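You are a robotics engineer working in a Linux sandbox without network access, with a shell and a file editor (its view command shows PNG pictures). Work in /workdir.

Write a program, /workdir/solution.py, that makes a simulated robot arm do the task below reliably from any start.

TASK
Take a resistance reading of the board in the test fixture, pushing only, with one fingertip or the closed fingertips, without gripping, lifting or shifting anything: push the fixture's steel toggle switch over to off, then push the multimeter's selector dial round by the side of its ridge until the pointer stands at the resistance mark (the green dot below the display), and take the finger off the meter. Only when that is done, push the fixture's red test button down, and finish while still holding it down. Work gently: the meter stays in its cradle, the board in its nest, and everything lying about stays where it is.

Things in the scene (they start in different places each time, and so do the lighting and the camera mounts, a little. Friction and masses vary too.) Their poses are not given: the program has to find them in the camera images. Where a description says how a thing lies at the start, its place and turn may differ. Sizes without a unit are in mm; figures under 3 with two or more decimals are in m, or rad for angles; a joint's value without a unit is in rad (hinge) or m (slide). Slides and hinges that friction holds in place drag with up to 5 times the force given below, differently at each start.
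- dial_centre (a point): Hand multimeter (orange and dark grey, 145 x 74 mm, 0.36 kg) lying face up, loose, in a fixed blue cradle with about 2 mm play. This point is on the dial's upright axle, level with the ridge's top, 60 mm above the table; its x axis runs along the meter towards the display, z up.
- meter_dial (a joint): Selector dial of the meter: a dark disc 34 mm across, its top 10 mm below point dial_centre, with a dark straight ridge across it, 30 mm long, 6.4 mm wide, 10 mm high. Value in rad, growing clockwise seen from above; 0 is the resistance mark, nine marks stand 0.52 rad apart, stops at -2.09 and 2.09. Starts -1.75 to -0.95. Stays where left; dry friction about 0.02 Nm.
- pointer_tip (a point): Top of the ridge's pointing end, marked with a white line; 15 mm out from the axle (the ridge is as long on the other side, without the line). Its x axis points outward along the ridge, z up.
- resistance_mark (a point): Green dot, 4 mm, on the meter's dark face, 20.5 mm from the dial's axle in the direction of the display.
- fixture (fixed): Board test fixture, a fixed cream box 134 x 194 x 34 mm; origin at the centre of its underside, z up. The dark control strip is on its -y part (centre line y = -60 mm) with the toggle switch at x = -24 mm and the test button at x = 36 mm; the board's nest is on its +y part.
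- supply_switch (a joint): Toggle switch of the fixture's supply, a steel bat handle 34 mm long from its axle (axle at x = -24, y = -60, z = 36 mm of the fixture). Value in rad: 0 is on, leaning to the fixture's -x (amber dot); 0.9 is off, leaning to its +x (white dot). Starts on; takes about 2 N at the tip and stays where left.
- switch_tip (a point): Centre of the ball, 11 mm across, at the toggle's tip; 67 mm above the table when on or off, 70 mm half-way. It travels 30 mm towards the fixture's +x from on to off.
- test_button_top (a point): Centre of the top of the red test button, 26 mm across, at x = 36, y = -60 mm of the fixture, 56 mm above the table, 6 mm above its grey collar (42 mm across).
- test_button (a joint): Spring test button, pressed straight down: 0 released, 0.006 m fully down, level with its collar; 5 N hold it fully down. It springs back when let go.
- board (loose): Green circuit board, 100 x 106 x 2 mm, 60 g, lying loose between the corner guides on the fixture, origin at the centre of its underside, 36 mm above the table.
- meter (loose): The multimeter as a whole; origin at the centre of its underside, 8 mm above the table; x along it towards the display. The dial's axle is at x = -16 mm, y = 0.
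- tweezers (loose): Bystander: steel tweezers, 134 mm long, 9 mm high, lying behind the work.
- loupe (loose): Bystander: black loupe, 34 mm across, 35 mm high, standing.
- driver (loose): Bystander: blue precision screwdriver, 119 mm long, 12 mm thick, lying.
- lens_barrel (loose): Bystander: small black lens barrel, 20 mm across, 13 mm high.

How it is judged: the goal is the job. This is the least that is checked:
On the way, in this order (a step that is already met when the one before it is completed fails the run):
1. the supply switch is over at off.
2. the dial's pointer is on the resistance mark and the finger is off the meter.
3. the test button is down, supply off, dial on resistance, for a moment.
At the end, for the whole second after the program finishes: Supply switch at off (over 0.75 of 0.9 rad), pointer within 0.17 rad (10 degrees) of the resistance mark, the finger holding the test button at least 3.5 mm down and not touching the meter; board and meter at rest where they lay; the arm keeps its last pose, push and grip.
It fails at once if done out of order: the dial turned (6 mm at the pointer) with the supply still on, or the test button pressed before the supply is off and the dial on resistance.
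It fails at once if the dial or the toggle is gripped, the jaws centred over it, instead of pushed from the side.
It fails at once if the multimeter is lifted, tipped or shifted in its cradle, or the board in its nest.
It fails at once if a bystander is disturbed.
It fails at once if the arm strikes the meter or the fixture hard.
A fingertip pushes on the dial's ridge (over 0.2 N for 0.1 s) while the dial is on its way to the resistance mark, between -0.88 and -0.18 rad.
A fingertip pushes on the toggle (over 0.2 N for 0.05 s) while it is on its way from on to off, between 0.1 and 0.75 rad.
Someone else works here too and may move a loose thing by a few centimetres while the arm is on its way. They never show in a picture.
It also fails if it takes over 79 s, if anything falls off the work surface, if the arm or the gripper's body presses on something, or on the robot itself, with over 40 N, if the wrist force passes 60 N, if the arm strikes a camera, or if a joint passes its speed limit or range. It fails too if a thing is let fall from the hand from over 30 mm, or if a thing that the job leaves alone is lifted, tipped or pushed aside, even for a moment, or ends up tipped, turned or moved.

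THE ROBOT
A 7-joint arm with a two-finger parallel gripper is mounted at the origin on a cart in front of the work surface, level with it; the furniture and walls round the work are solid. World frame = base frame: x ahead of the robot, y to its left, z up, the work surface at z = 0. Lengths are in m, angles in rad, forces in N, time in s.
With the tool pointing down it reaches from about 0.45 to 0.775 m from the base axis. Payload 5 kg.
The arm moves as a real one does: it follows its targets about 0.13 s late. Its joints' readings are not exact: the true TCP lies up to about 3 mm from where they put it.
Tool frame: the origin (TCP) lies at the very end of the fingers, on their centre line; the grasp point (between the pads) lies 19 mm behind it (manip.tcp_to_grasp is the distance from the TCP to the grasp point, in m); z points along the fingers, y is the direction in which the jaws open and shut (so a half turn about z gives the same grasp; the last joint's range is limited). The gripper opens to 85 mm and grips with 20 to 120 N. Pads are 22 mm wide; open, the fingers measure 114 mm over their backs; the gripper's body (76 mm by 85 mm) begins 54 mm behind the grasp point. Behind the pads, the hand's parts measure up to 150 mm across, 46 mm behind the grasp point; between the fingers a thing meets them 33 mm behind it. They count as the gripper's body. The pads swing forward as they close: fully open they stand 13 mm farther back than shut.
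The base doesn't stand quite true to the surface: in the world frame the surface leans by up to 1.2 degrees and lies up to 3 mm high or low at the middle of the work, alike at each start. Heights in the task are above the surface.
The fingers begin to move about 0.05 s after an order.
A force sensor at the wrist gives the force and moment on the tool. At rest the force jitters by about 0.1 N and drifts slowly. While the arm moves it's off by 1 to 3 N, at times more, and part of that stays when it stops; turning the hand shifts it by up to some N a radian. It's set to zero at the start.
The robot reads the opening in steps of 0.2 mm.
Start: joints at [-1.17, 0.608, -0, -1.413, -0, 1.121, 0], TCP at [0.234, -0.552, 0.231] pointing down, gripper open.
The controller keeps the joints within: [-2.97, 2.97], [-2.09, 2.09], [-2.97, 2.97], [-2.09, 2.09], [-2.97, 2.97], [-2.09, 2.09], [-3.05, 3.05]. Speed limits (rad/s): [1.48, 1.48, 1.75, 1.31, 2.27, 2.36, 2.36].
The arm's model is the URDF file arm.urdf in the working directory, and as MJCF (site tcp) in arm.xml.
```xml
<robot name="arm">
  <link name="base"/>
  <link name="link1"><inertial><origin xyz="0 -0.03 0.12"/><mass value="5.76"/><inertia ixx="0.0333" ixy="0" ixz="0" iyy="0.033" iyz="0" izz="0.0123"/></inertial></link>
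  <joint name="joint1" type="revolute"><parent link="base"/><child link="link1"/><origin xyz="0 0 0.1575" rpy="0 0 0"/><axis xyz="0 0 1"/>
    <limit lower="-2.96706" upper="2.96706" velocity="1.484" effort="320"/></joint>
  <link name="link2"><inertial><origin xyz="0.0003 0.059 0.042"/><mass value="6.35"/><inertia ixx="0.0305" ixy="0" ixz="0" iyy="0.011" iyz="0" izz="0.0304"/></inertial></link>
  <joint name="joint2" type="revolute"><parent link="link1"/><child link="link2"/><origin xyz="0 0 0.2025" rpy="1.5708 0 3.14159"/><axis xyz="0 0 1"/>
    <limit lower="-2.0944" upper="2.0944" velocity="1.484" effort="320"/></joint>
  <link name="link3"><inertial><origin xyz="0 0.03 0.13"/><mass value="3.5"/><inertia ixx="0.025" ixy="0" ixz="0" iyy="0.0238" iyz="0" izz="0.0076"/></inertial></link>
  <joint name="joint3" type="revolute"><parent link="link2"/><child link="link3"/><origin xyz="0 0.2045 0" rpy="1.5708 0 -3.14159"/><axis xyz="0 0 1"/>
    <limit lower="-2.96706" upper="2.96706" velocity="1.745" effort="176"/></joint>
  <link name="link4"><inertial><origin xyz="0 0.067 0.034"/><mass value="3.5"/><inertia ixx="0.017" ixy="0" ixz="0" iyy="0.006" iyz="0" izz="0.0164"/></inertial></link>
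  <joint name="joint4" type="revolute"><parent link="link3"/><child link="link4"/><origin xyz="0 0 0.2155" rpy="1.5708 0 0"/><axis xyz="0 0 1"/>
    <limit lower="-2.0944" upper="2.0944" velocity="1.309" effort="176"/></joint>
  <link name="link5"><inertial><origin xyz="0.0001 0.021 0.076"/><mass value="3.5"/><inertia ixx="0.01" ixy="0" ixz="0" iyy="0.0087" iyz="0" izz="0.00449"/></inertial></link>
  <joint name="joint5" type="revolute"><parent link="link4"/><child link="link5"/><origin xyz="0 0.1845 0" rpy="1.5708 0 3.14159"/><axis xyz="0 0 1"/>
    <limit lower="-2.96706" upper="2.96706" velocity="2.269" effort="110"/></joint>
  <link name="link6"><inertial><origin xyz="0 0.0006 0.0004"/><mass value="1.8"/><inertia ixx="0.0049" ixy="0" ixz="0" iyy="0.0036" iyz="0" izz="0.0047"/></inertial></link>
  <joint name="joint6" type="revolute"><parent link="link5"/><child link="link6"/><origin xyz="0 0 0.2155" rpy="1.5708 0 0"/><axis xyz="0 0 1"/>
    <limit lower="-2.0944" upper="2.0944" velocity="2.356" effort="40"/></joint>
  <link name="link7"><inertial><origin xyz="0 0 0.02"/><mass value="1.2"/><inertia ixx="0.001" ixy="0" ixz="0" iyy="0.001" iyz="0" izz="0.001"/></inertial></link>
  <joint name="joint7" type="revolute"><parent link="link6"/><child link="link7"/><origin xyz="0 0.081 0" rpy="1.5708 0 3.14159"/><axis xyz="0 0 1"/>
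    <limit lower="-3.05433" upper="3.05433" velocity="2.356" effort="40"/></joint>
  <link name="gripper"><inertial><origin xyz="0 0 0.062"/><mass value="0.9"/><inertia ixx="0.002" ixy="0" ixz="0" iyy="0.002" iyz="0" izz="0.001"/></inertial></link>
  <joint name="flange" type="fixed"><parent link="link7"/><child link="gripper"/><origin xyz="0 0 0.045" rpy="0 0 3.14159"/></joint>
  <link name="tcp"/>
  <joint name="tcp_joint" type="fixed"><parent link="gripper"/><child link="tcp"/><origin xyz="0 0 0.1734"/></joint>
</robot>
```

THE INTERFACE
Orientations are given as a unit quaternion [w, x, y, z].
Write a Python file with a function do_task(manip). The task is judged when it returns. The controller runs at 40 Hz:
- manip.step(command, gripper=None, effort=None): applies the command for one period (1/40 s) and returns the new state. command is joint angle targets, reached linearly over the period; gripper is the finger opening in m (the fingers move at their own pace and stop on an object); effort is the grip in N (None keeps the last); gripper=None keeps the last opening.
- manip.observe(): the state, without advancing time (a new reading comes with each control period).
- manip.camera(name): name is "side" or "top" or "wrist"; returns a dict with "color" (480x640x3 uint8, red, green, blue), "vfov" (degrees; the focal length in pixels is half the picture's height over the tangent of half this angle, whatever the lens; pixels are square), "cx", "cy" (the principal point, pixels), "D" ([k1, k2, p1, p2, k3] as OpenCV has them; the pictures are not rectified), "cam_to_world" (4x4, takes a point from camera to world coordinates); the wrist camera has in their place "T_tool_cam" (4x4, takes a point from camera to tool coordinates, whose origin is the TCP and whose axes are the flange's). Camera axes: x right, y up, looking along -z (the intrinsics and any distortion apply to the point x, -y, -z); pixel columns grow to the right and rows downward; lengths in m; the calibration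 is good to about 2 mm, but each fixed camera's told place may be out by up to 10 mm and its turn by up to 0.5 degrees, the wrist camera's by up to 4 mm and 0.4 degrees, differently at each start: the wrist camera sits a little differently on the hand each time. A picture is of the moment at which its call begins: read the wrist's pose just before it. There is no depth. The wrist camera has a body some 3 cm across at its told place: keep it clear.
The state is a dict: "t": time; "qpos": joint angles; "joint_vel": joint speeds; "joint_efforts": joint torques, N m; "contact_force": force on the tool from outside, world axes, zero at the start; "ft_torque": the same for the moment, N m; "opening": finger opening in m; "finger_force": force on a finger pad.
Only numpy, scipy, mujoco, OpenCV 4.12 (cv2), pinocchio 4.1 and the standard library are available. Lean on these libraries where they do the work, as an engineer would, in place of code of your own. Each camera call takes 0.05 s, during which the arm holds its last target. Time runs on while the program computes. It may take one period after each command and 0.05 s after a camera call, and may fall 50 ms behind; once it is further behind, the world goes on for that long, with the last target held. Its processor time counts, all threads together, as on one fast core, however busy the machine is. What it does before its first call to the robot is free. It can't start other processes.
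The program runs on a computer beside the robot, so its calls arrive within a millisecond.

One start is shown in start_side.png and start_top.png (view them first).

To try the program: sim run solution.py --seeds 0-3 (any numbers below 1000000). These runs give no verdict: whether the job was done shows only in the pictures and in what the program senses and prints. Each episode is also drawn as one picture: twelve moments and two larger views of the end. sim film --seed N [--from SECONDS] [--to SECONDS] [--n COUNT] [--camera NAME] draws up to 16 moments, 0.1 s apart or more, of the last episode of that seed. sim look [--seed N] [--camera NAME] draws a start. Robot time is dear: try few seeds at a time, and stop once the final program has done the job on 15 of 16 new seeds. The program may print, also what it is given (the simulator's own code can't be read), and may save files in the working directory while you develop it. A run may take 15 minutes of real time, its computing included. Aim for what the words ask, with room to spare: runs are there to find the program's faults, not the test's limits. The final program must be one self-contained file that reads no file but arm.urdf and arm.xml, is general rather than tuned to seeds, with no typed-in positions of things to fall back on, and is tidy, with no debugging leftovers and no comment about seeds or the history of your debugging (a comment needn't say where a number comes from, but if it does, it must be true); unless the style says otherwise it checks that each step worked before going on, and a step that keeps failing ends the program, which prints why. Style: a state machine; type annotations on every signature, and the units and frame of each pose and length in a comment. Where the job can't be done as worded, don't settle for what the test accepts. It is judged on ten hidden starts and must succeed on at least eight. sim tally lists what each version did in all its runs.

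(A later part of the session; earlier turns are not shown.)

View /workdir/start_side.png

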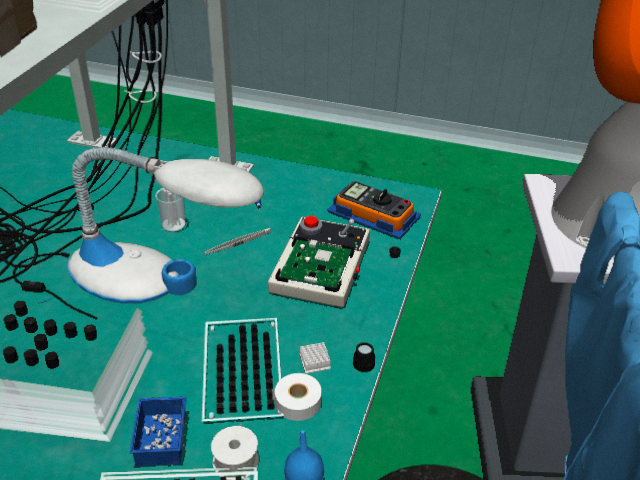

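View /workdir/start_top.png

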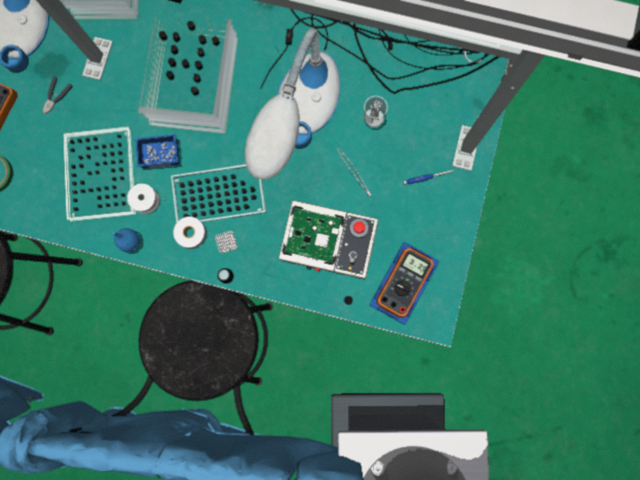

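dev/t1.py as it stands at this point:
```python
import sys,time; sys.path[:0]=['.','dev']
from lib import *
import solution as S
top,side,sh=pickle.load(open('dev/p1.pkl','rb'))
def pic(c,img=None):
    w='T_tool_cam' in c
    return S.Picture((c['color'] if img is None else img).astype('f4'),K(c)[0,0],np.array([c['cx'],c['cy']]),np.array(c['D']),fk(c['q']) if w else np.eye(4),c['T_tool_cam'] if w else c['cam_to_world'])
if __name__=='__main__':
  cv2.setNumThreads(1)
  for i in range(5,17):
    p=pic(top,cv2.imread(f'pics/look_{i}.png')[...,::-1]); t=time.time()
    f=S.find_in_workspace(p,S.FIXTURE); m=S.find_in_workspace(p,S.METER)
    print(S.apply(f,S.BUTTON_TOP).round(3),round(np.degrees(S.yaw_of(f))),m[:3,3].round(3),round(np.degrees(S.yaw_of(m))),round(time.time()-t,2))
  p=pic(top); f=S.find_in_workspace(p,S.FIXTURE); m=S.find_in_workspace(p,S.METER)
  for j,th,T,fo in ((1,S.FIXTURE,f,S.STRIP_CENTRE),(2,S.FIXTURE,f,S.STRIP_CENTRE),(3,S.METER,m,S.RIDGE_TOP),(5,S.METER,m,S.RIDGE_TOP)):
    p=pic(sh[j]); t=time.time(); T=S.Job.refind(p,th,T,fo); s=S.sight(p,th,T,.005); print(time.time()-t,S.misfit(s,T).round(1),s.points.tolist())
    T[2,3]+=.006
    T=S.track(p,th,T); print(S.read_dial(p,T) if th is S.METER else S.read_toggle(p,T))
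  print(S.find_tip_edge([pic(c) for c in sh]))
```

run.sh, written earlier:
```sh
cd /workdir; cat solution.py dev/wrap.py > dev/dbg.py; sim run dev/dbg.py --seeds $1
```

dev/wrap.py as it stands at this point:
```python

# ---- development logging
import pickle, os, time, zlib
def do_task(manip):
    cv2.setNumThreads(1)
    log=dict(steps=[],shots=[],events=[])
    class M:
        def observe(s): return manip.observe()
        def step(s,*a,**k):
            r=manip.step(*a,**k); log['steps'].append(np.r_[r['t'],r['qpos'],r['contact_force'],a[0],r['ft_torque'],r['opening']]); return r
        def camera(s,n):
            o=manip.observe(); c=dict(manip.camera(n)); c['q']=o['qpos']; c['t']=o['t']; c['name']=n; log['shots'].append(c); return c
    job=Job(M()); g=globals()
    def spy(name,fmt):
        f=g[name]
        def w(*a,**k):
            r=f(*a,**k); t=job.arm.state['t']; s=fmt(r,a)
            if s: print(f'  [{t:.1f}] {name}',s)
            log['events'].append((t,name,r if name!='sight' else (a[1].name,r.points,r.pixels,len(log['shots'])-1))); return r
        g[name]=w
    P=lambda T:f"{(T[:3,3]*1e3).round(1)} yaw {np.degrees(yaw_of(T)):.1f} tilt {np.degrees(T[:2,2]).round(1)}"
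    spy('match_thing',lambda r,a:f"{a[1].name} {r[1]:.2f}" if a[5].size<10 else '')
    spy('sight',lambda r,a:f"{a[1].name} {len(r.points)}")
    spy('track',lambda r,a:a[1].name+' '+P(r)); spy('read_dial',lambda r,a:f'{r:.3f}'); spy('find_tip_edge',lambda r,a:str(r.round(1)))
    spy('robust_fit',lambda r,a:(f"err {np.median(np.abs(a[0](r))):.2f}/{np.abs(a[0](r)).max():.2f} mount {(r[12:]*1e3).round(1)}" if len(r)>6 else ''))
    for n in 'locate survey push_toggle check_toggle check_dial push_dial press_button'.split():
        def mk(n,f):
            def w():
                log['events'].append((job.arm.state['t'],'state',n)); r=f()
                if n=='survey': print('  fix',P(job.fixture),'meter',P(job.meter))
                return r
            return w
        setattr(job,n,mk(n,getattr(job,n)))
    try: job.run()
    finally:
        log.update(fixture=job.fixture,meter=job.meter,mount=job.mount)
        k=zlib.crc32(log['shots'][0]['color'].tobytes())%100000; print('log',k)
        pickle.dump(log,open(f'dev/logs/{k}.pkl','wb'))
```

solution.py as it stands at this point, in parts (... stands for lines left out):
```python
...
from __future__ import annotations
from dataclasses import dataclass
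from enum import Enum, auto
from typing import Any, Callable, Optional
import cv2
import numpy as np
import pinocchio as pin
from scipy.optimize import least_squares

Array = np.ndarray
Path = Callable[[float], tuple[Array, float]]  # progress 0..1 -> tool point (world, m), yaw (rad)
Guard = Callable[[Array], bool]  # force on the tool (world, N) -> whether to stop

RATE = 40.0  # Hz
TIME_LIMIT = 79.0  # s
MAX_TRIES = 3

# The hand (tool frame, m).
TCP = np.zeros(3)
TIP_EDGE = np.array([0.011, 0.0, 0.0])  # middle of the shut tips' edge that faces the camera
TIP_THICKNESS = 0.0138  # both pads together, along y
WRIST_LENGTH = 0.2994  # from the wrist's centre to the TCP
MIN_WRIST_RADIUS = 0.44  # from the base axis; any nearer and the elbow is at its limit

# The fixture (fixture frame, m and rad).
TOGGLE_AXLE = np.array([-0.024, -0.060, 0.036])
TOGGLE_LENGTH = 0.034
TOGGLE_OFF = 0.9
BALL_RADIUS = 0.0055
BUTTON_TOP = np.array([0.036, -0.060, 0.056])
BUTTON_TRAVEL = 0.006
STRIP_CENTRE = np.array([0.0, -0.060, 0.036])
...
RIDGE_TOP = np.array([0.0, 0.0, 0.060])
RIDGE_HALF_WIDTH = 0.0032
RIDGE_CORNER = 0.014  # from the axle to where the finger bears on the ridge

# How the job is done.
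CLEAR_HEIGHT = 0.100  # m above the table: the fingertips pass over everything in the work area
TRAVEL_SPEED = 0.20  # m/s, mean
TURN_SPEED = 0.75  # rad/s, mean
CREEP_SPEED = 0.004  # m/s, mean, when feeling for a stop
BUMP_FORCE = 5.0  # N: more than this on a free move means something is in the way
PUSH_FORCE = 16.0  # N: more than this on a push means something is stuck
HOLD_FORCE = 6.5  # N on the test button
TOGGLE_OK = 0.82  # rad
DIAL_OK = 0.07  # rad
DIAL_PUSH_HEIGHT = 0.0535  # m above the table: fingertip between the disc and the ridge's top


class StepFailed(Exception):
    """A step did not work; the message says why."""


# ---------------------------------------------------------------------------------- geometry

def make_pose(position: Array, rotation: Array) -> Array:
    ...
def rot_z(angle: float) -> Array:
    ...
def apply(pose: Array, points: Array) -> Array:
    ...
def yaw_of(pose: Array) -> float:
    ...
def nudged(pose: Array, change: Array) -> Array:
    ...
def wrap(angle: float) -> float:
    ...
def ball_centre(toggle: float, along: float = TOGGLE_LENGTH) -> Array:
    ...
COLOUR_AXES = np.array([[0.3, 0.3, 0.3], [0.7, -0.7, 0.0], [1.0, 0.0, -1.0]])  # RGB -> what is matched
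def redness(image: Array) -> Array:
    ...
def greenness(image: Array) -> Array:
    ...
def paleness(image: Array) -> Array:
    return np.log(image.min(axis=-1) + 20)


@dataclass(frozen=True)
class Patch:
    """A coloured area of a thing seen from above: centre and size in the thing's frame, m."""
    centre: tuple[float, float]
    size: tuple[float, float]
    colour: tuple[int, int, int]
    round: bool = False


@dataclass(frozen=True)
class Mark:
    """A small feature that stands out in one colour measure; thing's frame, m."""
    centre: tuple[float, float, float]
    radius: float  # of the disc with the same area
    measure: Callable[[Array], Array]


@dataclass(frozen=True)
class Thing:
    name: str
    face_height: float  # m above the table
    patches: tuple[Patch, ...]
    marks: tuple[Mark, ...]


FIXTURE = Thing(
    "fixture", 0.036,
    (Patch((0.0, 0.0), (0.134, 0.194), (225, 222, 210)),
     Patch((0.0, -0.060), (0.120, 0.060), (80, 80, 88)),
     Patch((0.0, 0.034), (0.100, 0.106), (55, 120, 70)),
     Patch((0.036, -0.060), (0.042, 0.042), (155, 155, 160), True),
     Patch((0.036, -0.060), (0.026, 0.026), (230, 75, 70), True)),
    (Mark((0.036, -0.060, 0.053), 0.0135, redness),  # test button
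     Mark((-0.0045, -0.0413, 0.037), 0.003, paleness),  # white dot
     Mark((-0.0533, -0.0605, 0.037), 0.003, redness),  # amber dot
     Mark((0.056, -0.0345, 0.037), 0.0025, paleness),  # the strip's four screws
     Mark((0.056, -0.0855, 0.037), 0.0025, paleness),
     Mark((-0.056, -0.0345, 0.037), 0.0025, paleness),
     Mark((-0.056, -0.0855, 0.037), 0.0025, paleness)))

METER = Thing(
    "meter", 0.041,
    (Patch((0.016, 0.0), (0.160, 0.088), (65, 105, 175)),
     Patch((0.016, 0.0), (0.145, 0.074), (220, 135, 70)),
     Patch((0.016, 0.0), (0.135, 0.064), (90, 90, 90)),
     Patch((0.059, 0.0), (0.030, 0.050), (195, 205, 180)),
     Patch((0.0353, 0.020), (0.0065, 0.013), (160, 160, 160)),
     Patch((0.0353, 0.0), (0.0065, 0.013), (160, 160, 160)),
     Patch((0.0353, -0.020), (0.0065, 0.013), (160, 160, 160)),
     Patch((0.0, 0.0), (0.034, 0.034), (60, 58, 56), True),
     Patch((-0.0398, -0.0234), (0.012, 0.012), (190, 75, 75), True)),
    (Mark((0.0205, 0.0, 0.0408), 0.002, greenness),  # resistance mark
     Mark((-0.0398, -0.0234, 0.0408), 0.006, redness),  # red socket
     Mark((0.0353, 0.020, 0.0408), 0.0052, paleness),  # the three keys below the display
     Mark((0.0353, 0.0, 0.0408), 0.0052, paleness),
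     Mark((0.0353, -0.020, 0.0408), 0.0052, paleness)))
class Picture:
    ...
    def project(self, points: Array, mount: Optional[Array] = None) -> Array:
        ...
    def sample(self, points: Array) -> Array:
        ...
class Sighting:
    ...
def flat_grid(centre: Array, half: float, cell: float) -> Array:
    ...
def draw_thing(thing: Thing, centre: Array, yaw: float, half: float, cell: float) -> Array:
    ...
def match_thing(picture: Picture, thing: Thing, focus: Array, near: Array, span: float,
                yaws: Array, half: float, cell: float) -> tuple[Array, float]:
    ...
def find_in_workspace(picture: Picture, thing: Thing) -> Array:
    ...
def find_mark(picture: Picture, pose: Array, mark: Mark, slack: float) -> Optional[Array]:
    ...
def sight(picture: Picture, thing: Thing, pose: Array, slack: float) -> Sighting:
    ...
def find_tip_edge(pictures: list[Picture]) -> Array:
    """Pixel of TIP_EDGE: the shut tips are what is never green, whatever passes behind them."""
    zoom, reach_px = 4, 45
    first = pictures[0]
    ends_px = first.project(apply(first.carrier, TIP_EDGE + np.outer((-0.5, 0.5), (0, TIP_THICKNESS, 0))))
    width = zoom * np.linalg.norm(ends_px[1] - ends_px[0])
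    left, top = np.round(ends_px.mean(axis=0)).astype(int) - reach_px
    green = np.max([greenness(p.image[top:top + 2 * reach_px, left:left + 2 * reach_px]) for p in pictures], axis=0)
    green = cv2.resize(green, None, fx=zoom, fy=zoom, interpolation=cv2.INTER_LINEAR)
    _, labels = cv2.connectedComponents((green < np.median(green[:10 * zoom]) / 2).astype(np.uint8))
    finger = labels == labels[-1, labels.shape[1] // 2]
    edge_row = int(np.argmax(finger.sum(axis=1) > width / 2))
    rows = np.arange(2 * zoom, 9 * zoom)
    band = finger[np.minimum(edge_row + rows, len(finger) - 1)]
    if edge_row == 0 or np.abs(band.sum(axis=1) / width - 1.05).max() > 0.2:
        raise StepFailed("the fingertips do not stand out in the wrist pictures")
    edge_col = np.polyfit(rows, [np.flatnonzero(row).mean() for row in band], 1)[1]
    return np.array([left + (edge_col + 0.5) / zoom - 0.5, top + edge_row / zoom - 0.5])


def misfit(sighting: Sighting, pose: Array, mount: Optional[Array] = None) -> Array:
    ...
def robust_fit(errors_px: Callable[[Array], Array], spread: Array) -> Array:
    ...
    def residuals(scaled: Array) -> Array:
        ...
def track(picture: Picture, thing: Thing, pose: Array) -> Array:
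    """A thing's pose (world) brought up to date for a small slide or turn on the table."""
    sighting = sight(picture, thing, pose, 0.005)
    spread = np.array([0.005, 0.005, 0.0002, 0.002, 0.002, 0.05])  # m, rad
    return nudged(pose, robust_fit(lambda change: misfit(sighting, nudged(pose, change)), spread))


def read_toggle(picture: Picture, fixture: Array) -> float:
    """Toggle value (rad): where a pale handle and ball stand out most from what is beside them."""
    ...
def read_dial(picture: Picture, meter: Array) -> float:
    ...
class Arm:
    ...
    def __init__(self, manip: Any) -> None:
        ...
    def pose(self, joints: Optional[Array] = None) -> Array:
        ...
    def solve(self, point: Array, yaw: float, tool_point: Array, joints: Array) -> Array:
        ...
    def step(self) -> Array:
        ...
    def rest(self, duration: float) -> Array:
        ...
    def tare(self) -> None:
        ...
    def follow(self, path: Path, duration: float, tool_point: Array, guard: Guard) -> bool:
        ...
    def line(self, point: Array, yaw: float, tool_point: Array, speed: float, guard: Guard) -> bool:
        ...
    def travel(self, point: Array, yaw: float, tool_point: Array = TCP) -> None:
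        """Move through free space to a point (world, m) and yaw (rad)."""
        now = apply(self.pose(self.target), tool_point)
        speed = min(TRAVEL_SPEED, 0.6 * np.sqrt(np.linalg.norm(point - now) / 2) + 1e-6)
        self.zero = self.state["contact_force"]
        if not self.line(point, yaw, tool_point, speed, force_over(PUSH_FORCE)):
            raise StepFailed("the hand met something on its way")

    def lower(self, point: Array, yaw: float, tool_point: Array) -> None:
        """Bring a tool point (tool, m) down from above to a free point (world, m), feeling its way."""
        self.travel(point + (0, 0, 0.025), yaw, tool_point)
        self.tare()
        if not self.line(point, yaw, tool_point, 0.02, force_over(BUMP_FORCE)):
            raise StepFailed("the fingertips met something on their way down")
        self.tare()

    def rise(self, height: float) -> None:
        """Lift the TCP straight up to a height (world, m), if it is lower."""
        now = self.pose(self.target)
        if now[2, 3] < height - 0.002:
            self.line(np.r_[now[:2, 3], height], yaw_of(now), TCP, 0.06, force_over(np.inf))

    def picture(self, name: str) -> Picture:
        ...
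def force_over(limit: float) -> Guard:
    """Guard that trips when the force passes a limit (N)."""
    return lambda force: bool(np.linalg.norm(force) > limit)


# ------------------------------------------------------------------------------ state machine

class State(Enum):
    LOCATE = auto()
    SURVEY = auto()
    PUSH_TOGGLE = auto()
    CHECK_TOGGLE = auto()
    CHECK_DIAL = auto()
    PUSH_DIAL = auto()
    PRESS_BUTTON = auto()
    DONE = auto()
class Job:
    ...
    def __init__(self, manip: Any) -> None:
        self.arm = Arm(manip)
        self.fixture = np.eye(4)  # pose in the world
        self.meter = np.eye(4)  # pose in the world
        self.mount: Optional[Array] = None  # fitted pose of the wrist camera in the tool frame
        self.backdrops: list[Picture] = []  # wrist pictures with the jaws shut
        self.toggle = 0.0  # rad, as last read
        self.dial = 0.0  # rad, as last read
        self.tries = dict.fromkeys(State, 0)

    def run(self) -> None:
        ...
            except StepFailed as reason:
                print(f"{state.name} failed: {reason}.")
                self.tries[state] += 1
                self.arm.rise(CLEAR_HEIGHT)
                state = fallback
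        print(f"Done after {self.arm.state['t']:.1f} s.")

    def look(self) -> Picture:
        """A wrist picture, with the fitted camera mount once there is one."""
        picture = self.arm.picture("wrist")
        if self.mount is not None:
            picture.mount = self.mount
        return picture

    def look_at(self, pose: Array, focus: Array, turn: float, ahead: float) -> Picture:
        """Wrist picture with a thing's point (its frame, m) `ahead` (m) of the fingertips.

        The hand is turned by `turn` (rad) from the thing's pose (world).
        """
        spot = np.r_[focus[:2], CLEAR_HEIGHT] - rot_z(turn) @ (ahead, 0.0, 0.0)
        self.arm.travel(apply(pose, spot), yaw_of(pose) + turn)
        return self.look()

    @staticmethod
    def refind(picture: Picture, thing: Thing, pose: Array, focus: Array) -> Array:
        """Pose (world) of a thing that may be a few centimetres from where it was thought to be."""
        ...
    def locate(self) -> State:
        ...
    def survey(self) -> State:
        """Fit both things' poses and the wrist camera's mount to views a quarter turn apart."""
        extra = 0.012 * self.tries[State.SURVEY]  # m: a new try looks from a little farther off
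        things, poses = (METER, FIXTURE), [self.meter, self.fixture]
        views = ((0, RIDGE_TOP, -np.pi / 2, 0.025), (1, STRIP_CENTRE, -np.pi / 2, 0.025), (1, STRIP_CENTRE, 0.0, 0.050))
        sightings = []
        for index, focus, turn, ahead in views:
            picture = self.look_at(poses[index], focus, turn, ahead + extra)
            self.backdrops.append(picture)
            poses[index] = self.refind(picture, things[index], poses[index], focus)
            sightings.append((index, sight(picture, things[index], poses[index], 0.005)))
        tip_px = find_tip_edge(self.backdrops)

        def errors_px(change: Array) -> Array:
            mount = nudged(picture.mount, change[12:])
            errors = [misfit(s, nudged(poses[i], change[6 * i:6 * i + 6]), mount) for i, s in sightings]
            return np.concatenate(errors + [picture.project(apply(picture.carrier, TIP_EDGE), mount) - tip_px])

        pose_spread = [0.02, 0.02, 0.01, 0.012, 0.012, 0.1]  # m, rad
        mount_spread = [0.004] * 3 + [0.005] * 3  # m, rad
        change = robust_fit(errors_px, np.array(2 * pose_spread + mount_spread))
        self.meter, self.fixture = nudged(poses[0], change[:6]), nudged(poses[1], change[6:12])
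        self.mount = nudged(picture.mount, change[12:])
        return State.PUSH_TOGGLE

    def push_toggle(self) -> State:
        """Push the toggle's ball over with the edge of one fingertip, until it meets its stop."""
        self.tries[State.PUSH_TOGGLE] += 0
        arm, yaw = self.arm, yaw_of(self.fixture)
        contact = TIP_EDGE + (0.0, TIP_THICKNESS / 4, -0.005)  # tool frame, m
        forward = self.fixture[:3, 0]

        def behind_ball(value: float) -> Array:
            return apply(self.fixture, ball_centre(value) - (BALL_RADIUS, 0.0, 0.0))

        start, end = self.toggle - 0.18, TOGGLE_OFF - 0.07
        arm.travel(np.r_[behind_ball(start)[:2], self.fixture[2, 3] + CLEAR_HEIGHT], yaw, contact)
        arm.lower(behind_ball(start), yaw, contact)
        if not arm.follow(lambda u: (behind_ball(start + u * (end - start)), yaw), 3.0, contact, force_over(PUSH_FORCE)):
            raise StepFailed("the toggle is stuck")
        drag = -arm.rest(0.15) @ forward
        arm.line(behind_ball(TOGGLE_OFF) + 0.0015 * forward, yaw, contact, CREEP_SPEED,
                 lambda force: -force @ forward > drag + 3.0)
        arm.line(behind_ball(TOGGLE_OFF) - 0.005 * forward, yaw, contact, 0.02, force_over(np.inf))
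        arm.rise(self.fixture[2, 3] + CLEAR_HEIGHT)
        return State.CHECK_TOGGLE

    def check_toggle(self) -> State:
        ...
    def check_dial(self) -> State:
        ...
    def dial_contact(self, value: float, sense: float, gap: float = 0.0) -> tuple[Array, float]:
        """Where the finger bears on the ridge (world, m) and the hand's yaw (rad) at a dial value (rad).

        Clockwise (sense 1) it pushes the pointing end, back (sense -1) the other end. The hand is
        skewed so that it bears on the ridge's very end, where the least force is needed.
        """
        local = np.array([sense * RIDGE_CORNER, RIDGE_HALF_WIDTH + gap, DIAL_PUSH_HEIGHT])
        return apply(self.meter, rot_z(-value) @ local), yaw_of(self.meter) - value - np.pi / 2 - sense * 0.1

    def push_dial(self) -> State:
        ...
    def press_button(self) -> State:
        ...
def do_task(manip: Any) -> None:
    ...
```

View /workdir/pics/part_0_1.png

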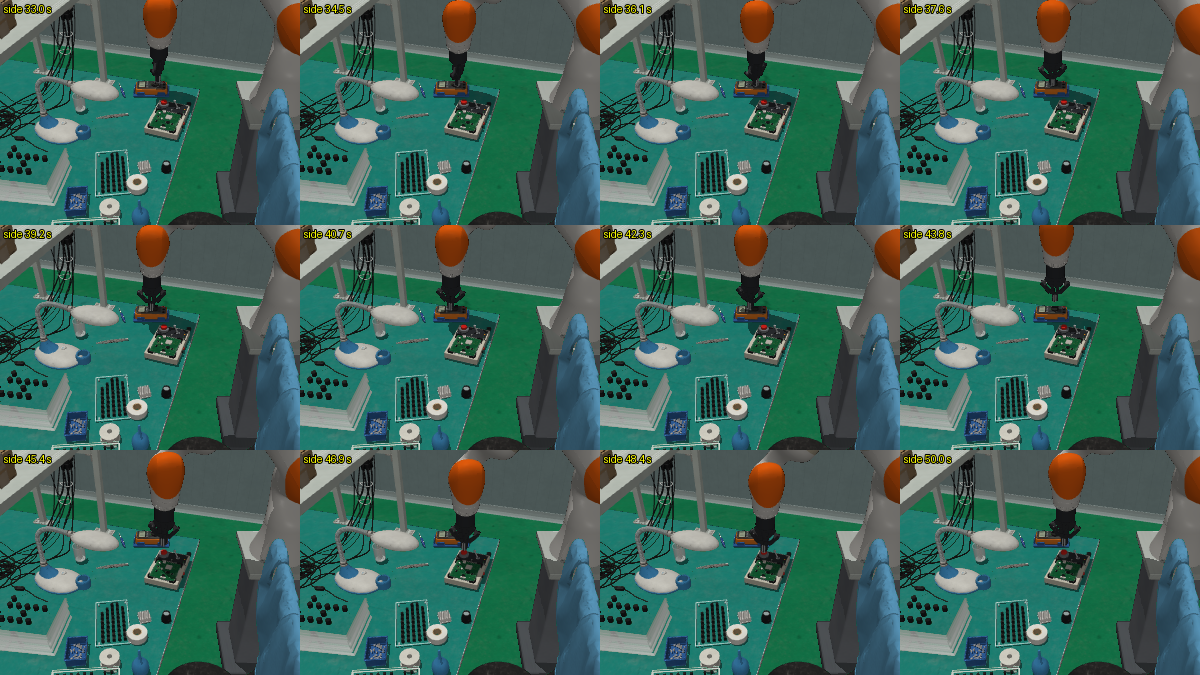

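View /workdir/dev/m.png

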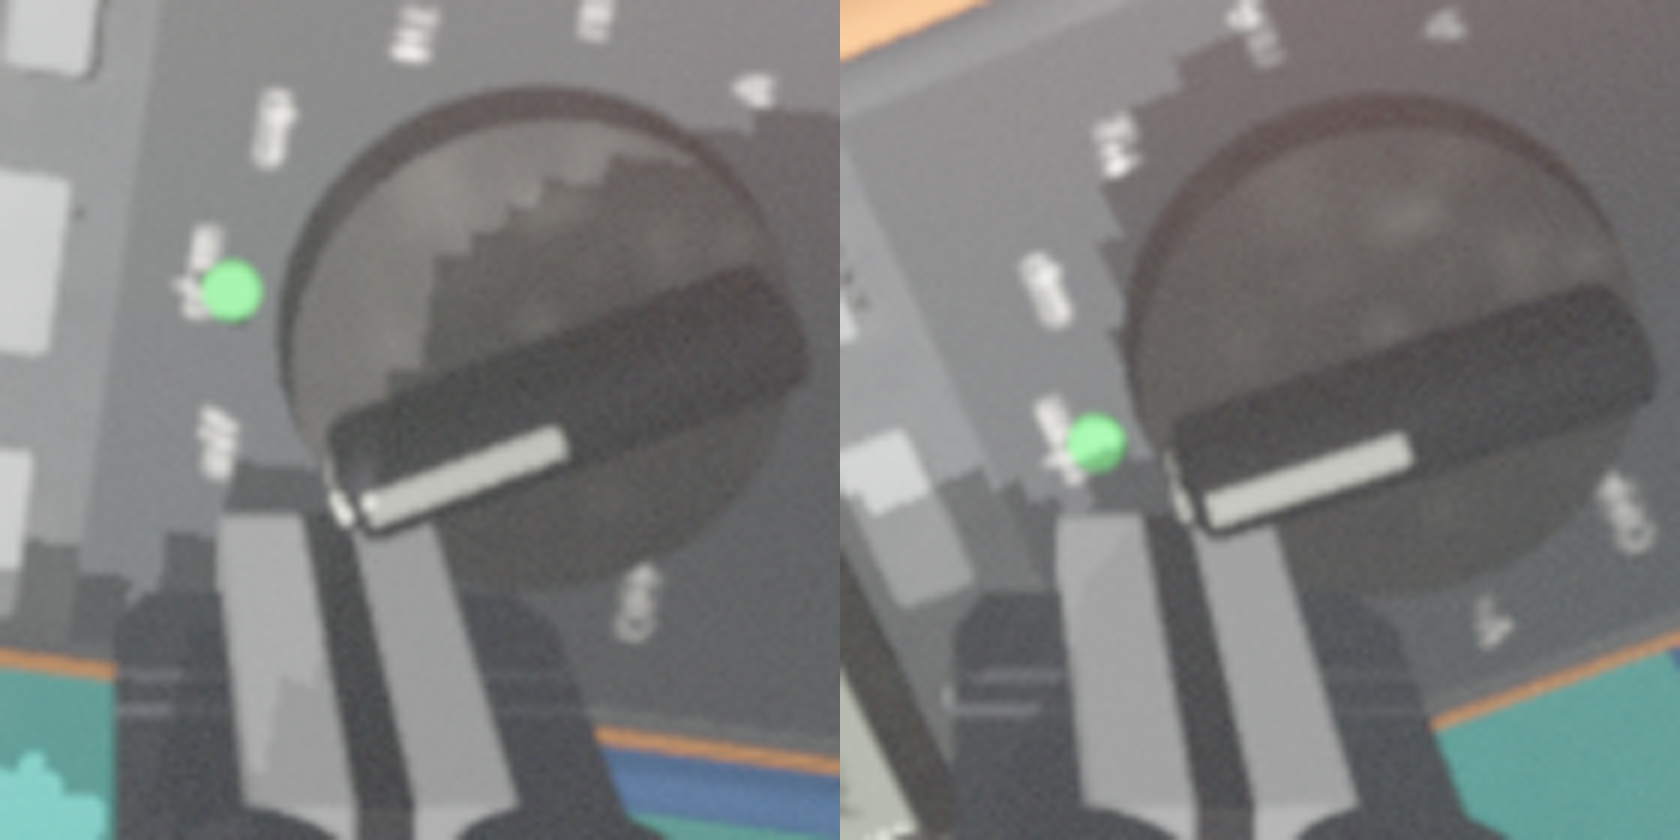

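```bash
cd /workdir; cat solution.py > dev/p2.py; cat >> dev/p2.py <<'E'
import pickle
def do_task(manip):
    cv2.setNumThreads(1)
    j=Job(manip); j.locate(); j.survey(); a=j.arm; pics=[]
    print('mount',(j.mount[:3,3]*1e3).round(1), j.fixture[:3,3], j.meter[:3,3], find_tip_edge(j.backdrops))
    def touch(n,T,p,yaw):
        w=apply(T,np.array(p)); a.travel(np.r_[w[:2],.1],yaw); a.lower(w+[0,0,.010],yaw,TCP)
        zs=[]
        def g(f): zs.append((apply(np.linalg.inv(T),a.pose()[:3,3])[2],f[2])); return f[2]>1.2
        r=a.line(w-[0,0,.004],yaw,TCP,.004,g); print(n,r,p[2]*1e3,(np.array(zs[-3:])*[1e3,1]).round(2).tolist())
        pics.append(j.look().image.astype('u1')); a.rise(.1)
    y=yaw_of(j.fixture)-np.pi/2
    touch('button',j.fixture,BUTTON_TOP,y)
    touch('rim',j.fixture,(.036,-.103,.034),y)
    j.check_dial(); d=j.dial; y=yaw_of(j.meter)-d-np.pi/2
    touch('ridge',j.meter,rot_z(-d)@[0.004,0.0,.06],y)
    touch('disc',j.meter,rot_z(-d)@[0.0,0.0215,.05],y)
    cv2.imwrite('dev/m.png',np.hstack([cv2.resize(p[200:380,260:440,::-1],None,fx=2.7,fy=2.7,interpolation=cv2.INTER_CUBIC) for p in pics]))
E
sim run dev/p2.py --seeds 3
```

View /workdir/dev/m.png

```text
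seed 3: ran (37.18 s, 0.48 s of it while the program computed)
  peaks (forces smoothed over 0.04 s; joint_speed as a share of its limit): {'wrist_N': 9.3, 'joint_speed': 0.51}
  printed:
    mount [  75.5  -17.  -137.5] [ 5.35555757e-01  2.20287007e-01 -4.28765463e-04] [0.5632575  0.02091268 0.0008908 ] [351.26686508 292.25      ]
    button False 56.0 [[62.44, -0.24], [62.31, 1.14], [62.18, 1.22]]
    rim False 34.0 [[38.78, -0.2], [38.63, 0.07], [38.48, 2.61]]
    Dial at -1.16 rad.
    ridge False 60.0 [[62.83, -0.14], [62.67, 0.33], [62.54, 4.96]]
    disc False 50.0 [[53.3, -0.33], [53.15, -0.41], [52.99, 1.35]]
seed 3 drawn, picture: /workdir/pics/film_4_3.png
1 run
```

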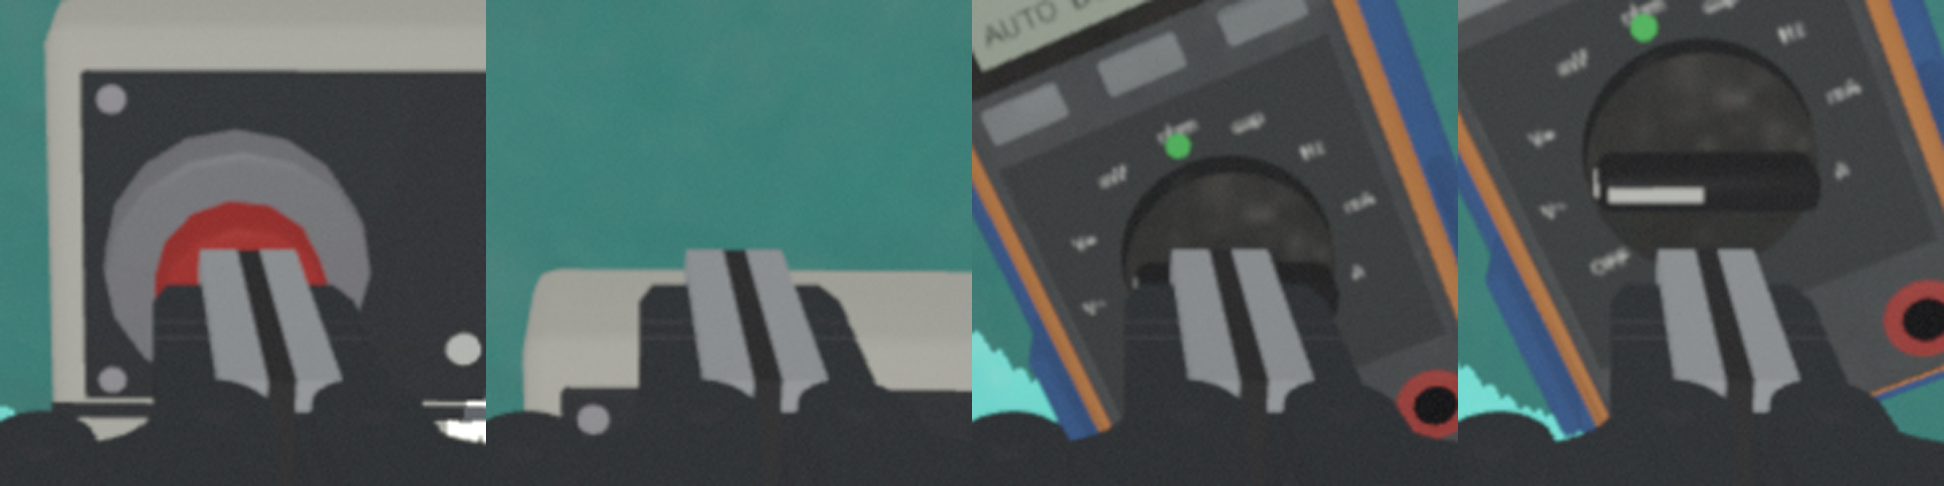

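```bash
cd /workdir; cat > dev/t3.py <<'E'
from t1 import *
L=pickle.load(open('dev/logs/54413.pkl','rb')); ev=L['events']
for a,b in zip(ev,ev[1:]+ev[:1]):
  if a[1]=='sight' and a[2][0]=='meter':
    T=[e[2] for e in ev if e[1]=='track' and e[0]==a[0]]
    if not T: continue
    _,pts,px,j=a[2]; p=pic(L['shots'][j]); p.mount=L['mount']
    print(a[0],(pts[:,:2]*1e3).round().tolist(),S.misfit(S.Sighting(p,pts,px),T[0]).round(1))
    s=S.sight(p,S.METER,T[0],.004); print('   ',len(s.points),S.misfit(s,T[0]).round(1))
E
python dev/t3.py
```

```text
29.7333 [[20.0, 0.0], [35.0, 20.0], [35.0, 0.0], [35.0, -20.0]] [-0.1 -0.2 -0.  -0.2  0.   0.1  0.1  0.3]
    5 [-0.1 -0.2 -0.5 -2.7 -0.  -0.1  0.1  0.1  0.   0.2]
31.7583 [[20.0, 0.0], [-40.0, -23.0], [35.0, 20.0], [35.0, 0.0], [35.0, -20.0]] [-0.   0.   0.1 -0.3 -0.1 -0.9  0.   0.2  0.1  0.8]
    5 [-0.   0.   0.1 -0.3 -0.  -0.9  0.2 -0.1  0.   0.8]
38.6083 [[20.0, 0.0], [-40.0, -23.0], [35.0, 20.0], [35.0, 0.0], [35.0, -20.0]] [-0.   0.1 -0.1 -0.2 -1.   2.2  0.1 -0.4  1.   0.1]
    5 [-0.1 -0.  -0.1 -0.2 -1.   2.3  0.1 -0.4  1.   0.1]
40.2083 [[20.0, 0.0], [-40.0, -23.0], [35.0, 20.0], [35.0, 0.0], [35.0, -20.0]] [ 0.   0.4 -0.2 -0.2 -0.9 -0.2  0.2  0.   1.2  0. ]
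    5 [ 0.1  0.4 -0.2 -0.1 -0.8 -0.2  0.2  0.1  1.2  0. ]
41.9083 [[20.0, 0.0], [-40.0, -23.0], [35.0, -20.0]] [-0.1  0.3 -0.2 -0.   0.7 -0.3]
    3 [-0.1  0.3 -0.2  0.   0.7 -0.4]
44.0583 [[20.0, 0.0], [35.0, 20.0], [35.0, 0.0], [35.0, -20.0]] [-0.1 -0.1  0.  -0.2  0.   0.2  0.1  0.1]
    5 [-0.1 -0.1 -0.4 -2.5  0.  -0.2  0.   0.2  0.1  0. ]
```

```bash
cd /workdir; python - <<'E'
s=open('solution.py').read()
def rep(a,b):
    global s
    assert a in s,a
    s=s.replace(a,b)
rep("MAX_TRIES = 3\n","")
rep('''TIP_THICKNESS =''','''SEEN_TIP_EDGE = np.array([0.0097, 0.0, 0.0])  # where that edge appears in wrist pictures
TIP_THICKNESS =''')
rep('"""Pixel of TIP_EDGE','"""Pixel of SEEN_TIP_EDGE')
rep("first.carrier, TIP_EDGE","first.carrier, SEEN_TIP_EDGE")
rep("picture.carrier, TIP_EDGE","picture.carrier, SEEN_TIP_EDGE")
rep("-0.0398, -0.0234","-0.0398, -0.0221")
rep("0.053), 0.0135","0.051), 0.0135")
rep("(-0.0045, -0.0413, 0.037)","(-0.004, -0.041, 0.037)")
rep("(-0.0533, -0.0605, 0.037)","(-0.053, -0.060, 0.037)")
rep(", 0.037)",", 0.0345)")
rep('"fixture", 0.036','"fixture", 0.0345')
rep("0.0408","0.041")
rep("CREEP_SPEED = 0.004  # m/s, mean, when feeling for a stop\nBUMP_FORCE = 5.0  # N: more than this on a free move means something is in the way\nPUSH_FORCE = 16.0  # N: more than this on a push means something is stuck\nHOLD_FORCE = 6.5",
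"CREEP_SPEED = 0.002  # m/s, mean, when feeling for a stop\nBUMP_FORCE = 4.0  # N: more than this on the way down means something is in the way\nPUSH_FORCE = 18.0  # N: more than this means something is stuck\nHOLD_FORCE = 7.0")
rep("DIAL_PUSH_HEIGHT","DIAL_HEIGHT")
rep("DIAL_OK = 0.07  # rad\n","DIAL_OK = 0.07  # rad\nDIAL_AIM = 0.02  # rad\nDIAL_STAGE = 0.55  # rad: the most it is turned between two looks\nDIAL_GAP = 0.004  # m between finger and ridge while the finger goes down\n")
rep('''    sighting = sight(picture, thing, pose, 0.005)
    spread = np.array([0.005, 0.005, 0.0002, 0.002, 0.002, 0.05])  # m, rad
    return nudged(pose, robust_fit(lambda change: misfit(sighting, nudged(pose, change)), spread))
''','''    spread = np.array([0.005, 0.005, 0.0002, 0.002, 0.002, 0.05])  # m, rad
    for slack in (0.006, 0.003):
        sighting = sight(picture, thing, pose, slack)
        pose = nudged(pose, robust_fit(lambda change: misfit(sighting, nudged(pose, change)), spread))
    return pose
''')
rep("poses[index], 0.005)","poses[index], 0.006)")
rep('''        now = apply(self.pose(self.target), tool_point)
        speed = min(TRAVEL_SPEED, 0.6 * np.sqrt(np.linalg.norm(point - now) / 2) + 1e-6)
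''','''        distance = np.linalg.norm(point - apply(self.pose(self.target), tool_point))
        speed = np.clip(np.sqrt(TRAVEL_ACCELERATION * distance / 5), CREEP_SPEED, TRAVEL_SPEED)
''')
rep("TURN_SPEED =","TRAVEL_ACCELERATION = 0.9  # m/s^2, peak\nTURN_SPEED =")
rep('''    def rise(self''','''    def back_off(self) -> None:
        """Take the fingertips' pushing edge clear of what it touches, so that rising drags nothing."""
        now = self.pose(self.target)
        self.line(now[:3, 3] - rot_z(yaw_of(now)) @ (0.005, 0.0, 0.0), yaw_of(now), TCP, 0.008, never)

    def rise(self''')
rep("0.06, force_over(np.inf))","0.06, never)")
rep('''    return lambda force: bool(np.linalg.norm(force) > limit)
''','''    return lambda force: bool(np.linalg.norm(force) > limit)


def never(force: Array) -> bool:
    """Guard for retreats, which no force (world, N) should stop."""
    return False
''')
i=s.index("        self.tries = dict"); j=s.index("    def look(self)")
s=s[:i]+'''        self.setbacks = 0  # steps failed in a row

    def run(self) -> None:
        # For each state: what it does, where to take up again if it fails, how often it may run.
        states = {
            State.LOCATE: (self.locate, State.LOCATE, 3),
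            State.SURVEY: (self.survey, State.SURVEY, 3),
            State.PUSH_TOGGLE: (self.push_toggle, State.CHECK_TOGGLE, 3),
            State.CHECK_TOGGLE: (self.check_toggle, State.CHECK_TOGGLE, 5),
            State.CHECK_DIAL: (self.check_dial, State.CHECK_DIAL, 7),
            State.PUSH_DIAL: (self.push_dial, State.CHECK_DIAL, 4),
            State.PRESS_BUTTON: (self.press_button, State.PRESS_BUTTON, 3),
        }
        runs = dict.fromkeys(states, 0)
        state = State.LOCATE
        while state is not State.DONE:
            action, fallback, allowed = states[state]
            if runs[state] == allowed:
                print(f"Giving up: {state.name} has not worked in {allowed} tries.")
                return
            if self.arm.state["t"] > TIME_LIMIT - 6:
                print(f"Giving up: no time is left for {state.name}.")
                return
            runs[state] += 1
            try:
                state, self.setbacks = action(), 0
            except StepFailed as reason:
                print(f"{state.name} failed: {reason}.")
                self.arm.rise(CLEAR_HEIGHT)
                state, self.setbacks = fallback, self.setbacks + 1
        print(f"Done after {self.arm.state['t']:.1f} s.")

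'''+s[j:]
rep('''        The hand is turned by `turn` (rad) from the thing's pose (world).
        """
        spot = np.r_[focus[:2], CLEAR_HEIGHT] - rot_z(turn) @ (ahead, 0.0, 0.0)
''','''        The hand is turned by `turn` (rad) from the thing's pose (world). After a setback it looks
        from a little farther off, which moves shadows and glints.
        """
        spot = np.r_[focus[:2], CLEAR_HEIGHT] - rot_z(turn) @ (ahead + 0.012 * (self.setbacks % 3), 0.0, 0.0)
''')
rep("        extra = 0.012 * self.tries[State.SURVEY]  # m: a new try looks from a little farther off\n","")
rep("ahead + extra","ahead")
i=s.index("    def push_toggle"); j=s.index("def do_task")
s=s[:i]+'''    def toggle_contact(self, value: float) -> tuple[Array, float]:
        """Where the finger bears on the ball (world, m) and the hand's yaw (rad) at a toggle value (rad).

        The finger climbs as the ball turns, so that the two roll on each other without rubbing.
        """
        offset = BALL_RADIUS * np.array([-1.0, 0.0, value - TOGGLE_OFF / 2])
        return apply(self.fixture, ball_centre(value) + offset), yaw_of(self.fixture)

    def push_toggle(self) -> State:
        """Push the toggle's ball over with the edge of one fingertip, until it meets its stop."""
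        arm, forward = self.arm, self.fixture[:3, 0]
        contact = TIP_EDGE + (0.0, TIP_THICKNESS / 4, -0.006)  # tool frame, m
        start, end = self.toggle - 0.18, TOGGLE_OFF - 0.04  # rad
        point, yaw = self.toggle_contact(start)
        arm.travel(np.r_[point[:2], self.fixture[2, 3] + CLEAR_HEIGHT], yaw, contact)
        arm.lower(point, yaw, contact)
        try:
            if not arm.follow(lambda u: self.toggle_contact(start + u * (end - start)), 3.5, contact,
                              force_over(PUSH_FORCE)):
                raise StepFailed("the toggle is stuck")
            drag = -arm.rest(0.1) @ forward
            arm.line(*self.toggle_contact(TOGGLE_OFF + 0.04), contact, CREEP_SPEED,
                     lambda force: -force @ forward > drag + 3.0)
        finally:
            arm.back_off()
        arm.rise(self.fixture[2, 3] + CLEAR_HEIGHT)
        return State.CHECK_TOGGLE

    def check_toggle(self) -> State:
        """Read the toggle from the side."""
        picture = self.look_at(self.fixture, TOGGLE_AXLE, -np.pi / 2, 0.025)
        self.fixture = track(picture, FIXTURE, self.fixture)
        self.toggle = read_toggle(picture, self.fixture)
        print(f"Toggle at {self.toggle:.2f} rad.")
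        return State.CHECK_DIAL if self.toggle > TOGGLE_OK else State.PUSH_TOGGLE

    def read_meter(self, picture: Picture) -> None:
        """Bring the meter's pose and the dial's value up to date."""
        self.meter = track(picture, METER, self.meter)
        self.dial = read_dial(picture, self.meter)

    def check_dial(self) -> State:
        """Find the meter afresh, as it may have been moved, and read its dial."""
        picture = self.look_at(self.meter, RIDGE_TOP, -np.pi / 2, 0.020)
        self.meter = self.refind(picture, METER, self.meter, RIDGE_TOP)
        self.read_meter(picture)
        print(f"Dial at {self.dial:.2f} rad.")
        return State.PRESS_BUTTON if abs(self.dial) < DIAL_OK else State.PUSH_DIAL

    def dial_contact(self, sense: float, gap: float) -> tuple[Array, float]:
        """Point (world, m) a gap (m) beside the ridge's end, and the hand's yaw (rad) to push there.

        Clockwise (sense 1) that is the pointing end, back (sense -1) the other end. The hand is
        skewed so that it bears on the very end, where the least force is needed.
        """
        local = np.array([sense * RIDGE_CORNER, RIDGE_HALF_WIDTH + gap, DIAL_HEIGHT])
        return apply(self.meter, rot_z(-self.dial) @ local), yaw_of(self.meter) - self.dial - np.pi / 2 - sense * 0.08

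    def swing(self, turn: float, sense: float, contact: Array) -> None:
        """Carry the finger's contact point (tool, m) clockwise round the dial's axle by a turn (rad)."""
        now = self.arm.pose(self.arm.target)
        start, start_yaw = apply(np.linalg.inv(self.meter), apply(now, contact)), yaw_of(now)
        end_yaw = start_yaw + wrap(self.dial_contact(sense, 0.0)[1] - turn - start_yaw)

        def path(u: float) -> tuple[Array, float]:
            return apply(self.meter, rot_z(-u * turn) @ start), start_yaw + u * (end_yaw - start_yaw)

        if not self.arm.follow(path, 0.5 + abs(turn) / 0.4, contact, force_over(PUSH_FORCE)):
            raise StepFailed("the dial is stuck")

    def push_dial(self) -> State:
        """Push the ridge round in stages, the hand turning with it, and close in on the mark by sight.

        The meter gives way within its cradle's play, so the axle is found anew for each stage.
        """
        arm, sense = self.arm, -np.sign(self.dial)
        contact = TIP_EDGE + (0.0, sense * TIP_THICKNESS / 4, 0.0)  # tool frame, m
        point, yaw = self.dial_contact(sense, DIAL_GAP)
        arm.travel(point + (0.0, 0.0, 0.030), yaw, contact)
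        self.read_meter(self.look())
        arm.lower(*self.dial_contact(sense, DIAL_GAP), contact)
        try:
            arm.line(*self.dial_contact(sense, 0.0), contact, 0.006, force_over(PUSH_FORCE))
            for _ in range(8):
                left = -sense * self.dial
                if left < DIAL_AIM:
                    break
                self.swing(sense * (min(left - 0.1, DIAL_STAGE) if left > 0.2 else left), sense, contact)
                self.read_meter(self.look())
        finally:
            arm.back_off()
        arm.rise(self.meter[2, 3] + CLEAR_HEIGHT)
        return State.CHECK_DIAL

    def press_button(self) -> State:
        """Press the test button down to its stop and keep it there."""
        arm, yaw = self.arm, yaw_of(self.fixture) - np.pi / 2
        self.fixture = track(self.look_at(self.fixture, BUTTON_TOP, -np.pi / 2, 0.015), FIXTURE, self.fixture)
        top, up = apply(self.fixture, BUTTON_TOP), self.fixture[:3, 2]
        arm.lower(top + 0.005 * up, yaw, TCP)
        for depth, speed in ((BUTTON_TRAVEL - 0.002, 0.007), (BUTTON_TRAVEL + 0.003, CREEP_SPEED)):
            if not arm.line(top - depth * up, yaw, TCP, speed, lambda force: force @ up > HOLD_FORCE):
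                break
        push = arm.rest(0.6) @ up
        depth = (top - arm.pose()[:3, 3]) @ up
        print(f"Button held {1000 * depth:.1f} mm down with {push:.1f} N.")
        if depth < 0.004 or push < 4.0:
            raise StepFailed("the button is not down")
        return State.DONE


'''+s[j:]
open('solution.py','w').write(s)
w=open('dev/wrap.py').read()
w=w.replace('''f"{a[1].name} {len(r.points)}")''','''f"{a[1].name} {len(r.points)}" if len(r.points)<len(a[1].marks)-1 else '')''')
open('dev/wrap.py','w').write(w)
E
bash dev/run.sh 1; bash dev/run.sh 29;  bash dev/run.sh 20
```

```text
seed 1: ran (44.62 s, 0.57 s of it while the program computed)
  peaks (forces smoothed over 0.04 s; joint_speed as a share of its limit): {'wrist_N': 10.48, 'joint_speed': 0.51}
  printed:
      [0.3] match_thing fixture 0.53
      [0.3] match_thing meter 0.49
      [5.6] match_thing meter 0.55
      [7.0] match_thing fixture 0.48
      [9.5] match_thing fixture 0.49
      [9.5] find_tip_edge [343.3 295.2]
      [9.5] robust_fit err 0.04/0.43 mount [ 2.9  1.1  1.9 -2.8  0.4  1.4]
      fix [480.3 152.    5.8] yaw -18.0 tilt [0.8 0.1] meter [535.4 -61.    4.6] yaw -0.7 tilt [0.1 0.2]
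      [20.7] track fixture [480.3 151.9   5.8] yaw -18.0 tilt [0.8 0.1]
    Toggle at 0.91 rad.
      [22.1] match_thing meter 0.45
      [22.1] track meter [535.3 -61.1   4.6] yaw -0.7 tilt [0.1 0.2]
      [22.1] read_dial -1.305
    Dial at -1.31 rad.
      [24.2] track meter [535.4 -61.    4.7] yaw -0.7 tilt [0.1 0.2]
      [24.2] read_dial -1.311
      [29.3] track meter [537.5 -62.2   4.7] yaw -0.6 tilt [0.2 0.2]
      [29.3] read_dial -1.021
      [31.6] track meter [537.5 -63.1   4.8] yaw -0.6 tilt [0.2 0.2]
      [31.6] read_dial -0.498
      [33.5] track meter [537.5 -63.2   4.7] yaw -0.7 tilt [0.2 0.2]
      [33.5] read_dial -0.098
      [34.6] track meter [537.5 -63.2   4.6] yaw -0.8 tilt [0.2 0.2]
      [34.6] read_dial 0.001
      [36.8] match_thing meter 0.44
      [36.8] track meter [537.3 -63.1   4.6] yaw -0.7 tilt [0.2 0.2]
      [36.8] read_dial 0.020
    Dial at 0.02 rad.
      [38.1] track fixture [480.4 151.9   5.8] yaw -18.1 tilt [0.8 0.1]
    Button held 5.3 mm down with 5.0 N.
    Done after 43.3 s.
    log 54413
seed 1 drawn, picture: /workdir/pics/film_5_1.png
1 run
seed 29: ran (47.16 s, 0.58 s of it while the program computed)
  peaks (forces smoothed over 0.04 s; joint_speed as a share of its limit): {'wrist_N': 8.76, 'joint_speed': 0.59}
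  printed:
      [0.3] match_thing fixture 0.51
      [0.3] match_thing meter 0.50
      [5.4] match_thing meter 0.50
      [6.9] match_thing fixture 0.44
      [9.4] match_thing fixture 0.50
      [9.4] find_tip_edge [351.7 298.2]
      [9.4] robust_fit err 0.04/0.24 mount [ 3.1 -1.9  4.2 -3.9  0.6  2.9]
      fix [562.4 208.6   3.2] yaw 13.2 tilt [0.8 0.2] meter [450.6 -29.9   4.6] yaw -20.0 tilt [0.4 0.1]
      [20.7] track fixture [562.4 208.6   3.2] yaw 13.1 tilt [0.9 0.2]
    Toggle at 0.90 rad.
      [22.2] match_thing meter 0.41
      [22.2] track meter [450.6 -30.    4.7] yaw -20.0 tilt [0.4 0.1]
      [22.2] read_dial -1.732
    Dial at -1.73 rad.
      [24.8] track meter [450.5 -29.9   4.7] yaw -20.0 tilt [0.4 0.1]
      [24.8] read_dial -1.728
      [30.0] track meter [452.3 -30.8   4.9] yaw -20.2 tilt [0.3 0.1]
      [30.0] read_dial -1.388
      [32.3] track meter [452.3 -31.2   4.9] yaw -20.0 tilt [0.3 0.1]
      [32.3] read_dial -0.847
      [34.6] track meter [451.8 -32.4   4.8] yaw -20.0 tilt [0.4 0.1]
      [34.6] read_dial -0.365
      [36.1] track meter [451.8 -32.4   4.8] yaw -20.0 tilt [0.4 0.1]
      [36.1] read_dial -0.086
      [37.2] track meter [451.9 -32.5   4.8] yaw -20.1 tilt [0.4 0.2]
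      [37.2] read_dial -0.001
      [39.4] match_thing meter 0.40
      [39.4] track meter [451.8 -32.5   4.7] yaw -20.0 tilt [0.4 0.2]
      [39.4] read_dial -0.007
    Dial at -0.01 rad.
      [41.0] track fixture [562.5 208.5   3.3] yaw 13.1 tilt [0.9 0.3]
    Button held 4.2 mm down with 4.9 N.
    Done after 45.9 s.
    log 63769
seed 29 drawn, picture: /workdir/pics/film_6_29.png
1 run
seed 20: ran (44.17 s, 0.39 s of it while the program computed)
  peaks (forces smoothed over 0.04 s; joint_speed as a share of its limit): {'wrist_N': 9.78, 'joint_speed': 0.5}
  printed:
      [0.3] match_thing fixture 0.48
      [0.3] match_thing meter 0.41
      [5.4] match_thing meter 0.48
      [6.9] match_thing fixture 0.43
      [9.4] match_thing fixture 0.49
      [9.4] find_tip_edge [351.6 292. ]
      [9.4] robust_fit err 0.05/0.49 mount [ 0.6 -2.2  2.7 -5.8  3.7  3. ]
      fix [511.9 239.1   4.9] yaw -23.7 tilt [1.  0.2] meter [455.9 -12.    5.1] yaw -11.7 tilt [0.3 0.1]
      [20.7] track fixture [511.8 239.1   4.8] yaw -23.7 tilt [1.  0.2]
    Toggle at 0.90 rad.
      [22.2] match_thing meter 0.45
      [22.2] track meter [455.9 -12.1   5.2] yaw -11.7 tilt [0.3 0.1]
      [22.2] read_dial -1.185
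    Dial at -1.18 rad.
      [24.0] track meter [455.7 -11.9   5.3] yaw -11.7 tilt [0.3 0.1]
      [24.0] read_dial -1.196
      [29.2] track meter [457.5 -14.    5.4] yaw -11.7 tilt [0.4 0.1]
      [29.2] read_dial -0.891
      [31.5] track meter [457.5 -14.2   5.4] yaw -11.7 tilt [0.4 0.1]
      [31.5] read_dial -0.335
      [32.9] track meter [457.5 -14.3   5.4] yaw -11.7 tilt [0.4 0. ]
      [32.9] read_dial -0.094
      [34.1] track meter [457.6 -14.3   5.4] yaw -11.8 tilt [0.4 0.1]
      [34.1] read_dial -0.001
      [36.3] match_thing meter 0.45
      [36.3] track meter [457.4 -14.4   5.3] yaw -11.7 tilt [0.4 0.1]
      [36.3] read_dial 0.004
    Dial at 0.00 rad.
      [37.7] track fixture [512.  239.2   4.9] yaw -23.7 tilt [1.1 0.2]
    Button held 5.2 mm down with 4.7 N.
    Done after 42.9 s.
    log 36682
seed 20 drawn, picture: /workdir/pics/film_7_20.png
1 run
```

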